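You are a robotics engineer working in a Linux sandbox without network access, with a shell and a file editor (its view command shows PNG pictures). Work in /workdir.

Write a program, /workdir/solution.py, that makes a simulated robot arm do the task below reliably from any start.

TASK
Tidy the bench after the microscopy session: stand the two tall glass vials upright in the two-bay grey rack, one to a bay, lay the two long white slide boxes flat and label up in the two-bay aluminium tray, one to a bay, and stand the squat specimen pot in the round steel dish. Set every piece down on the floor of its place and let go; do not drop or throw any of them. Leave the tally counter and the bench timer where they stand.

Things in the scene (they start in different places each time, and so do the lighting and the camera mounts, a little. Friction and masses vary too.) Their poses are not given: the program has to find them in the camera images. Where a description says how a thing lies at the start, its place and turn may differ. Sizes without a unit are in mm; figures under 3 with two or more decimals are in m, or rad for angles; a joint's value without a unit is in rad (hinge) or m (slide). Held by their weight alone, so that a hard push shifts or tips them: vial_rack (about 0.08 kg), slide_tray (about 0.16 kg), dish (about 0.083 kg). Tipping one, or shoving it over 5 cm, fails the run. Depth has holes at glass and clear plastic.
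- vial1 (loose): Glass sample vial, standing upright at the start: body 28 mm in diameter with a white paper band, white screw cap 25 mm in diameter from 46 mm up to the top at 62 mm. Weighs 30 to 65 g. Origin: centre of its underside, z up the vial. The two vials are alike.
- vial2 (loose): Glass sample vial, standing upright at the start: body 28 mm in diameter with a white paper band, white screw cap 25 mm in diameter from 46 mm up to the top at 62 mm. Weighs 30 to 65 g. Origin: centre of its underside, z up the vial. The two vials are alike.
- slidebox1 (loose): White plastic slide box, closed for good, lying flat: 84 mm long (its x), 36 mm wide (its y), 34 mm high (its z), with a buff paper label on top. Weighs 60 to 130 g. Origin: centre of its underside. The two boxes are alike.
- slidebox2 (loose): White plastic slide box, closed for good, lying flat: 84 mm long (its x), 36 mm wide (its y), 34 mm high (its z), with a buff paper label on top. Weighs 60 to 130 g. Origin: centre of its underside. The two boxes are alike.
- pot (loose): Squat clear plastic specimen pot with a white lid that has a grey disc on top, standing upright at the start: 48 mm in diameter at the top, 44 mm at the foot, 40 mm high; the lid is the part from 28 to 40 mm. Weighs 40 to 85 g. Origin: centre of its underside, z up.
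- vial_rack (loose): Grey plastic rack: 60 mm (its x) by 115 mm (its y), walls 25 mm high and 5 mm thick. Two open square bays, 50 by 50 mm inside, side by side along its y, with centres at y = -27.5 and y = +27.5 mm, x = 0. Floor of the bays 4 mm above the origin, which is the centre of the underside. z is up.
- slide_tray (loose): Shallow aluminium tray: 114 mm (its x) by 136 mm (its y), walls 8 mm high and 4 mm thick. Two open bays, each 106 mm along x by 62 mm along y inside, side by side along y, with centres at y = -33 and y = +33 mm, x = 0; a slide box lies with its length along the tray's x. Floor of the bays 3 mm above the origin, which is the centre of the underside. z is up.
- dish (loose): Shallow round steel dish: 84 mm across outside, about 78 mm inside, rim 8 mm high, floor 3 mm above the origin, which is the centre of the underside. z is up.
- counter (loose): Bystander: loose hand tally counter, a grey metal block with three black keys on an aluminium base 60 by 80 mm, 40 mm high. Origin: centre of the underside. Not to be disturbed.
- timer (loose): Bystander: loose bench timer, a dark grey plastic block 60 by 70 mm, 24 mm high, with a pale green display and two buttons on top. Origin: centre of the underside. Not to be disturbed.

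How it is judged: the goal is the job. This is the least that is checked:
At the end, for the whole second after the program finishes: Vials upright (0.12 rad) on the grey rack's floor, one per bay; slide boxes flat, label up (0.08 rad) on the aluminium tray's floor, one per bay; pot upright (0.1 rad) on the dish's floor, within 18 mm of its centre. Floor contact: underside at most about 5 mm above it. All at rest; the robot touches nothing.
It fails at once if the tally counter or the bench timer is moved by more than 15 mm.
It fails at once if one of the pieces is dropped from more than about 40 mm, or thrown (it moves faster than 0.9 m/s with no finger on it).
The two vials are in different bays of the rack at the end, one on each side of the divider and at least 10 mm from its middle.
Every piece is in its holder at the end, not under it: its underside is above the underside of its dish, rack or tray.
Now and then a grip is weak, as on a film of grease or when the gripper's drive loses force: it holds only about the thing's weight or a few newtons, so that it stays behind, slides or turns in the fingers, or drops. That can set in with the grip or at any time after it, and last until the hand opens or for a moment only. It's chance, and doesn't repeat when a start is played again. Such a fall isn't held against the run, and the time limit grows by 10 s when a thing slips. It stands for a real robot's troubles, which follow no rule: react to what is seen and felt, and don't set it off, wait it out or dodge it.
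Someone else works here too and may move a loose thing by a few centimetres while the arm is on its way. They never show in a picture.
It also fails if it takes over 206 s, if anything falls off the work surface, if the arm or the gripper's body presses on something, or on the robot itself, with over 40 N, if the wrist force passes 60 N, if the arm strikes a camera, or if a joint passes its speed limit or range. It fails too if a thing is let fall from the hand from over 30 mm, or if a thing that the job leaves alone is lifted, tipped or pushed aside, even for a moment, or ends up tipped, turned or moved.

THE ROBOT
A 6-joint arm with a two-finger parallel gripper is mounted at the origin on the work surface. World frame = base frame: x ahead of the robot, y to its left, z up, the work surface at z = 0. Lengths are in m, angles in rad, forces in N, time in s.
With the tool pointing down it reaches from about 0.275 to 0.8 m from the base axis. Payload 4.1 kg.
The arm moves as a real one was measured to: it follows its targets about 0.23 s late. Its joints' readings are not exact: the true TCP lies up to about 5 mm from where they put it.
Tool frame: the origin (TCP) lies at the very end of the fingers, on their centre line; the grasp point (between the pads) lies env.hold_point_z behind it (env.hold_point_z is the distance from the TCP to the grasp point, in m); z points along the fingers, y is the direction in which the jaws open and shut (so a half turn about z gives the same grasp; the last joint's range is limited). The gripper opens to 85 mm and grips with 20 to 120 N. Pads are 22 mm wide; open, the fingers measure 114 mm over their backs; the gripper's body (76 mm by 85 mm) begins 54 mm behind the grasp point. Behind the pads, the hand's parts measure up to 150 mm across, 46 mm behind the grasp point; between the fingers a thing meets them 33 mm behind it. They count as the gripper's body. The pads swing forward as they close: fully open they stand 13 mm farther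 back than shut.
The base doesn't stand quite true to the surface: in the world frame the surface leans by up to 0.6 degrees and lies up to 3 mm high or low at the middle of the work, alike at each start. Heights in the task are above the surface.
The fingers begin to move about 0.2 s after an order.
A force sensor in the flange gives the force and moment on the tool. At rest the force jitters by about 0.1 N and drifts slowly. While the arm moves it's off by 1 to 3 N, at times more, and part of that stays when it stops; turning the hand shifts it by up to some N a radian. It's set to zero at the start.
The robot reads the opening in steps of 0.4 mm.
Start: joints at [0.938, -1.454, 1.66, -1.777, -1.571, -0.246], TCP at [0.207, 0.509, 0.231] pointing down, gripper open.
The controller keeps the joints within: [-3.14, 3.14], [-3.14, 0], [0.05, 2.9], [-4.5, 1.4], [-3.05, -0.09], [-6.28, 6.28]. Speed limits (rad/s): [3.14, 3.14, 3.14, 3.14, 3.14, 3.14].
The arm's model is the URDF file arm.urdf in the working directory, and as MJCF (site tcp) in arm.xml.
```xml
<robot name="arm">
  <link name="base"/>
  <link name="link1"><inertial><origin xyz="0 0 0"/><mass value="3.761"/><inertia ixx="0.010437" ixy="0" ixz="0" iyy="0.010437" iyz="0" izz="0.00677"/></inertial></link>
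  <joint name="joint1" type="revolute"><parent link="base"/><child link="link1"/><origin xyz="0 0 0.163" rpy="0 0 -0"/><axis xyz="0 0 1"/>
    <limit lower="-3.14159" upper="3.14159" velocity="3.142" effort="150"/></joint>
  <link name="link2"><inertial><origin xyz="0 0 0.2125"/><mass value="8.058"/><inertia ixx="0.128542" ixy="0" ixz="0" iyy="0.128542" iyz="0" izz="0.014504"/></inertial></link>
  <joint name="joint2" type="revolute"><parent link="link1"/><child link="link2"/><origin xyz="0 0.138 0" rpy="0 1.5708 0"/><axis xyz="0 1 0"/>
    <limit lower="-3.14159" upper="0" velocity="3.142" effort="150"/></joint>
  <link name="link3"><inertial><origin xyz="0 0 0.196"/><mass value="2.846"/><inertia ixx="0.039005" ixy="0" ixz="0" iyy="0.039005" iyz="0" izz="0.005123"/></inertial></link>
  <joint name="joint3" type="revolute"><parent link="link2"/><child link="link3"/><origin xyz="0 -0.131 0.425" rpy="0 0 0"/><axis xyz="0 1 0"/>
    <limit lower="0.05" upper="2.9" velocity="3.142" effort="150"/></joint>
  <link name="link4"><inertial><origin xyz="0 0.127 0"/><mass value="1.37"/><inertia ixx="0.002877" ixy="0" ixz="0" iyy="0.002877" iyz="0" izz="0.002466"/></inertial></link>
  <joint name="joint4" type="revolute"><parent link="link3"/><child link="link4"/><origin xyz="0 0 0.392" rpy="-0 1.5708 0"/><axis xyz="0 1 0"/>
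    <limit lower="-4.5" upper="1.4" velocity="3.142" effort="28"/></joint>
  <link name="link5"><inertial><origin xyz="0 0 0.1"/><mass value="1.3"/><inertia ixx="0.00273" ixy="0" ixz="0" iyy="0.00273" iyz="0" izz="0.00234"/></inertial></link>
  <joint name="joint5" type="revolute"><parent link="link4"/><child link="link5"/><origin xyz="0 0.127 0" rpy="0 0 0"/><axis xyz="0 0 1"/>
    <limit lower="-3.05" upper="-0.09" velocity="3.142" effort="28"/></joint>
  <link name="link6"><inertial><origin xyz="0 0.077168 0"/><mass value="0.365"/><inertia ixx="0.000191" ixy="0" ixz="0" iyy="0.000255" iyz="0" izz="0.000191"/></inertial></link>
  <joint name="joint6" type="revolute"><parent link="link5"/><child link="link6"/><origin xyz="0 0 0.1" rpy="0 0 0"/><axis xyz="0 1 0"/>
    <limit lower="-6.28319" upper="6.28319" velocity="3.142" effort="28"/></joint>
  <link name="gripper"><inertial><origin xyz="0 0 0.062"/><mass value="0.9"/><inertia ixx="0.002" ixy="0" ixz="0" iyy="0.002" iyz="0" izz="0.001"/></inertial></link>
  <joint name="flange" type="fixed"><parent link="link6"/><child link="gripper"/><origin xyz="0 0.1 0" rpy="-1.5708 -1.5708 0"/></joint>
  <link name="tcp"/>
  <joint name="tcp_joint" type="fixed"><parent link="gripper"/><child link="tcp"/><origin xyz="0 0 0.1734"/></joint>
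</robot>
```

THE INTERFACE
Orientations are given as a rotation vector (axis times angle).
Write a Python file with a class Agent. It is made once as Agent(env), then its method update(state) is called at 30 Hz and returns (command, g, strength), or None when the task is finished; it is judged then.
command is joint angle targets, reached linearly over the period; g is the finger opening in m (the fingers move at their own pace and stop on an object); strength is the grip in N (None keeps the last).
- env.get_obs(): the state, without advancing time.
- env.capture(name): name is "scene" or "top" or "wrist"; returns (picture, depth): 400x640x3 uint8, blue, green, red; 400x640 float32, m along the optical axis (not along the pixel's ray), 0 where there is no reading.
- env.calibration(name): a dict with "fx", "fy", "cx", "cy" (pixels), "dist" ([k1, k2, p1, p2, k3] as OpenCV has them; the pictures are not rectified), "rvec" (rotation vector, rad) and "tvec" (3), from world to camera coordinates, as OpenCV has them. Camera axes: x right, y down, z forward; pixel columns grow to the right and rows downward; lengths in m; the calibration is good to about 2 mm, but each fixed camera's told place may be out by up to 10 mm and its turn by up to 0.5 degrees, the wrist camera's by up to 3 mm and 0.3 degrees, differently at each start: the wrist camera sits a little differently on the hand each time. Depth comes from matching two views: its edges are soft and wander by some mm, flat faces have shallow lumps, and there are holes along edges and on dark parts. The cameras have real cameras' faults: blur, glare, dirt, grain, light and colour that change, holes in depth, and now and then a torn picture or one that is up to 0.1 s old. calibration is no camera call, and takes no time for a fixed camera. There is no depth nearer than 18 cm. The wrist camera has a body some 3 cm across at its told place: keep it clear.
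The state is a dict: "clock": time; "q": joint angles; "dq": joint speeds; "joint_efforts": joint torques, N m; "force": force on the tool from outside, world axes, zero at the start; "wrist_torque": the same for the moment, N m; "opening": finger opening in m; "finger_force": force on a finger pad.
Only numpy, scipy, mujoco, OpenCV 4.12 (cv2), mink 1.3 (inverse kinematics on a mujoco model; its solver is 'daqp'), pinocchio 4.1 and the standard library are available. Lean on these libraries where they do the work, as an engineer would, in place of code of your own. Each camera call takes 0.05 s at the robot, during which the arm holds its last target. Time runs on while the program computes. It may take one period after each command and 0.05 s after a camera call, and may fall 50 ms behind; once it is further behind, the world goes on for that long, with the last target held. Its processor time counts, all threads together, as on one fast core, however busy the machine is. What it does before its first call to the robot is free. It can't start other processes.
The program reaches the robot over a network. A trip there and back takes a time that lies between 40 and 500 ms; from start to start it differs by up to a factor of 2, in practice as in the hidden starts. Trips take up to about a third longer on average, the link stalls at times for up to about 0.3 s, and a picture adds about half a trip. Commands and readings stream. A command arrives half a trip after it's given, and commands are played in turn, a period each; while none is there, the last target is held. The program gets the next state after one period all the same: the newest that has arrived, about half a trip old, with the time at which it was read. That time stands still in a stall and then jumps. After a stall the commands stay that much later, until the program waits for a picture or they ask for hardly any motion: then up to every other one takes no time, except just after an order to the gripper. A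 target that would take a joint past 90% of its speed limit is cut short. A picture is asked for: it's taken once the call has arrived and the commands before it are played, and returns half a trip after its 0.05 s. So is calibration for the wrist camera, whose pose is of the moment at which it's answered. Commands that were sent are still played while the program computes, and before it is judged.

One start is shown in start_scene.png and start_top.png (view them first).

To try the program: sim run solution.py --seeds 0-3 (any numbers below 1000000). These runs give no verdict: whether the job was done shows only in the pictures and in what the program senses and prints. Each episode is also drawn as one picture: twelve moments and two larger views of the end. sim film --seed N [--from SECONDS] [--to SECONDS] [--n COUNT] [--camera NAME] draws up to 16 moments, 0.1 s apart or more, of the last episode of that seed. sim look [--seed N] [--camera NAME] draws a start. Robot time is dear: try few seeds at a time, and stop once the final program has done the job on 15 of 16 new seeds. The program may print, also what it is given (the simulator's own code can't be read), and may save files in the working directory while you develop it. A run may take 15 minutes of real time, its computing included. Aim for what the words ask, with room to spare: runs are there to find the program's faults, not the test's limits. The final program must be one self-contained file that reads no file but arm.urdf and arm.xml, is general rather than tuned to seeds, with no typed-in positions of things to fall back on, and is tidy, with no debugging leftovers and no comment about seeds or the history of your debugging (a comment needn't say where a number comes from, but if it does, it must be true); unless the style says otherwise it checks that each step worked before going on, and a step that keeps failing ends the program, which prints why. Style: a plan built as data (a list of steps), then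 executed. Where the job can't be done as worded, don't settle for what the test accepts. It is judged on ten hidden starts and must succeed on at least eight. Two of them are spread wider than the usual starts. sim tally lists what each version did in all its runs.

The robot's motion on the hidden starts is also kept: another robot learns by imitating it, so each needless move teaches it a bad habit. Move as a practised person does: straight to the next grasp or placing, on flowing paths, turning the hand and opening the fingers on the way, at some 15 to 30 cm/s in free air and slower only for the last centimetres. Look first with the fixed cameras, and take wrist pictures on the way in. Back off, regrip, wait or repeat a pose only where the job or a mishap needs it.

```bash
cd /workdir; ls -la; cat arm.xml; sim --help; nproc; which python python3; python3 -c "import cv2,mujoco,mink;print(cv2.__version__,mujoco.__version__)"
```

View /workdir/start_scene.png

View /workdir/start_top.png

```text
total 680
drwxr-xr-x  3 agent agent   4096 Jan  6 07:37 .
drwxr-xr-x 23 root  root    4096 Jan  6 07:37 ..
-rw-r--r--  1 agent agent   2853 Jan  1  1970 arm.urdf
-rw-r--r--  1 agent agent   1908 Jan  1  1970 arm.xml
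drwxr-xr-x  2 agent agent   4096 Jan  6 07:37 pics
-rw-r--r--  1 agent agent 383536 Jan  1  1970 start_scene.png
-rw-r--r--  1 agent agent 288377 Jan  1  1970 start_top.png
<mujoco model="arm">
  <compiler angle="radian" eulerseq="XYZ"/>
  <worldbody>
    <body name="link1" pos="0 0 0.163" euler="0 0 -0">
      <joint name="joint1" axis="0 0 1" range="-3.14159 3.14159" armature="2.92"/>
      <inertial pos="0 0 0" mass="3.761" fullinertia="0.010437 0.010437 0.00677 0 0 0"/>
      <body name="link2" pos="0 0.138 0" euler="0 1.5708 0">
        <joint name="joint2" axis="0 1 0" range="-3.14159 0" armature="2.92"/>
        <inertial pos="0 0 0.2125" mass="8.058" fullinertia="0.128542 0.128542 0.014504 0 0 0"/>
        <body name="link3" pos="0 -0.131 0.425" euler="0 0 0">
          <joint name="joint3" axis="0 1 0" range="0.05 2.9" armature="2.59"/>
          <inertial pos="0 0 0.196" mass="2.846" fullinertia="0.039005 0.039005 0.005123 0 0 0"/>
          <body name="link4" pos="0 0 0.392" euler="-0 1.5708 0">
            <joint name="joint4" axis="0 1 0" range="-4.5 1.4" armature="0.302"/>
            <inertial pos="0 0.127 0" mass="1.37" fullinertia="0.002877 0.002877 0.002466 0 0 0"/>
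            <body name="link5" pos="0 0.127 0" euler="0 0 0">
              <joint name="joint5" axis="0 0 1" range="-3.05 -0.09" armature="0.297"/>
              <inertial pos="0 0 0.1" mass="1.3" fullinertia="0.00273 0.00273 0.00234 0 0 0"/>
              <body name="link6" pos="0 0 0.1" euler="0 0 0">
                <joint name="joint6" axis="0 1 0" range="-6.28319 6.28319" armature="0.292"/>
                <inertial pos="0 0.077168 0" mass="0.365" fullinertia="0.000191 0.000255 0.000191 0 0 0"/>
                <body name="gripper" pos="0 0.1 0" euler="-1.5708 -1.5708 0">
                  <inertial pos="0 0 0.062" mass="0.9" diaginertia="0.002 0.002 0.001"/>
                  <site name="tcp" pos="0 0 0.1734"/>
                </body>
              </body>
            </body>
          </body>
        </body>
      </body>
    </body>
  </worldbody>
</mujoco>usage: sim [-h] {run,look,film,tally} ...

positional arguments:
  {run,look,film,tally}

options:
  -h, --help            show this help message and exit
4
/bin/python
/bin/python3
4.12.0 3.10.0
```

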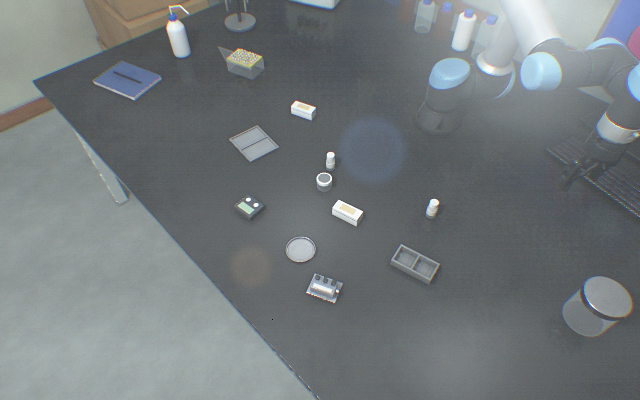

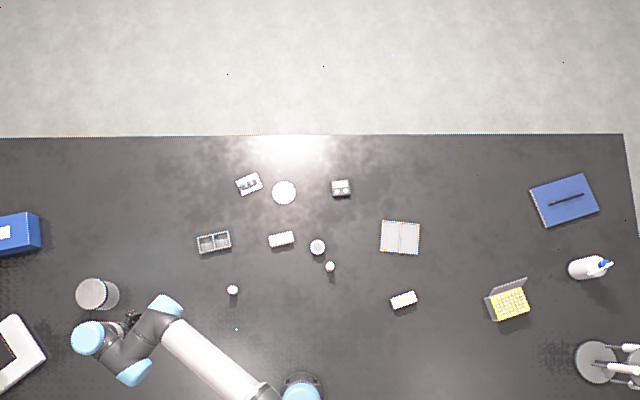

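```bash
cd /workdir; for c in run look film tally; do sim $c --help; done; ls pics; cat arm.urdf | head -5; python -c "import matplotlib; print('mpl')"; pip list 2>/dev/null
```

```text
usage: sim run [-h] [--seeds SEEDS] [--film] program

positional arguments:
  program

options:
  -h, --help     show this help message and exit
  --seeds SEEDS
  --film
usage: sim look [-h] [--seed SEED] [--camera CAMERA]

options:
  -h, --help       show this help message and exit
  --seed SEED
  --camera CAMERA
usage: sim film [-h] [--seed SEED] [--from START] [--to STOP] [--n N]
                [--camera CAMERA]

options:
  -h, --help       show this help message and exit
  --seed SEED
  --from START
  --to STOP
  --n N
  --camera CAMERA
usage: sim tally [-h] [program]

positional arguments:
  program

options:
  -h, --help  show this help message and exit
<robot name="arm">
  <link name="base"/>
  <link name="link1"><inertial><origin xyz="0 0 0"/><mass value="3.761"/><inertia ixx="0.010437" ixy="0" ixz="0" iyy="0.010437" iyz="0" izz="0.00677"/></inertial></link>
  <joint name="joint1" type="revolute"><parent link="base"/><child link="link1"/><origin xyz="0 0 0.163" rpy="0 0 -0"/><axis xyz="0 0 1"/>
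    <limit lower="-3.14159" upper="3.14159" velocity="3.142" effort="150"/></joint>
Traceback (most recent call last):
  File "<string>", line 1, in <module>
    import matplotlib; print('mpl')
    ^^^^^^^^^^^^^^^^^
ModuleNotFoundError: No module named 'matplotlib'
```

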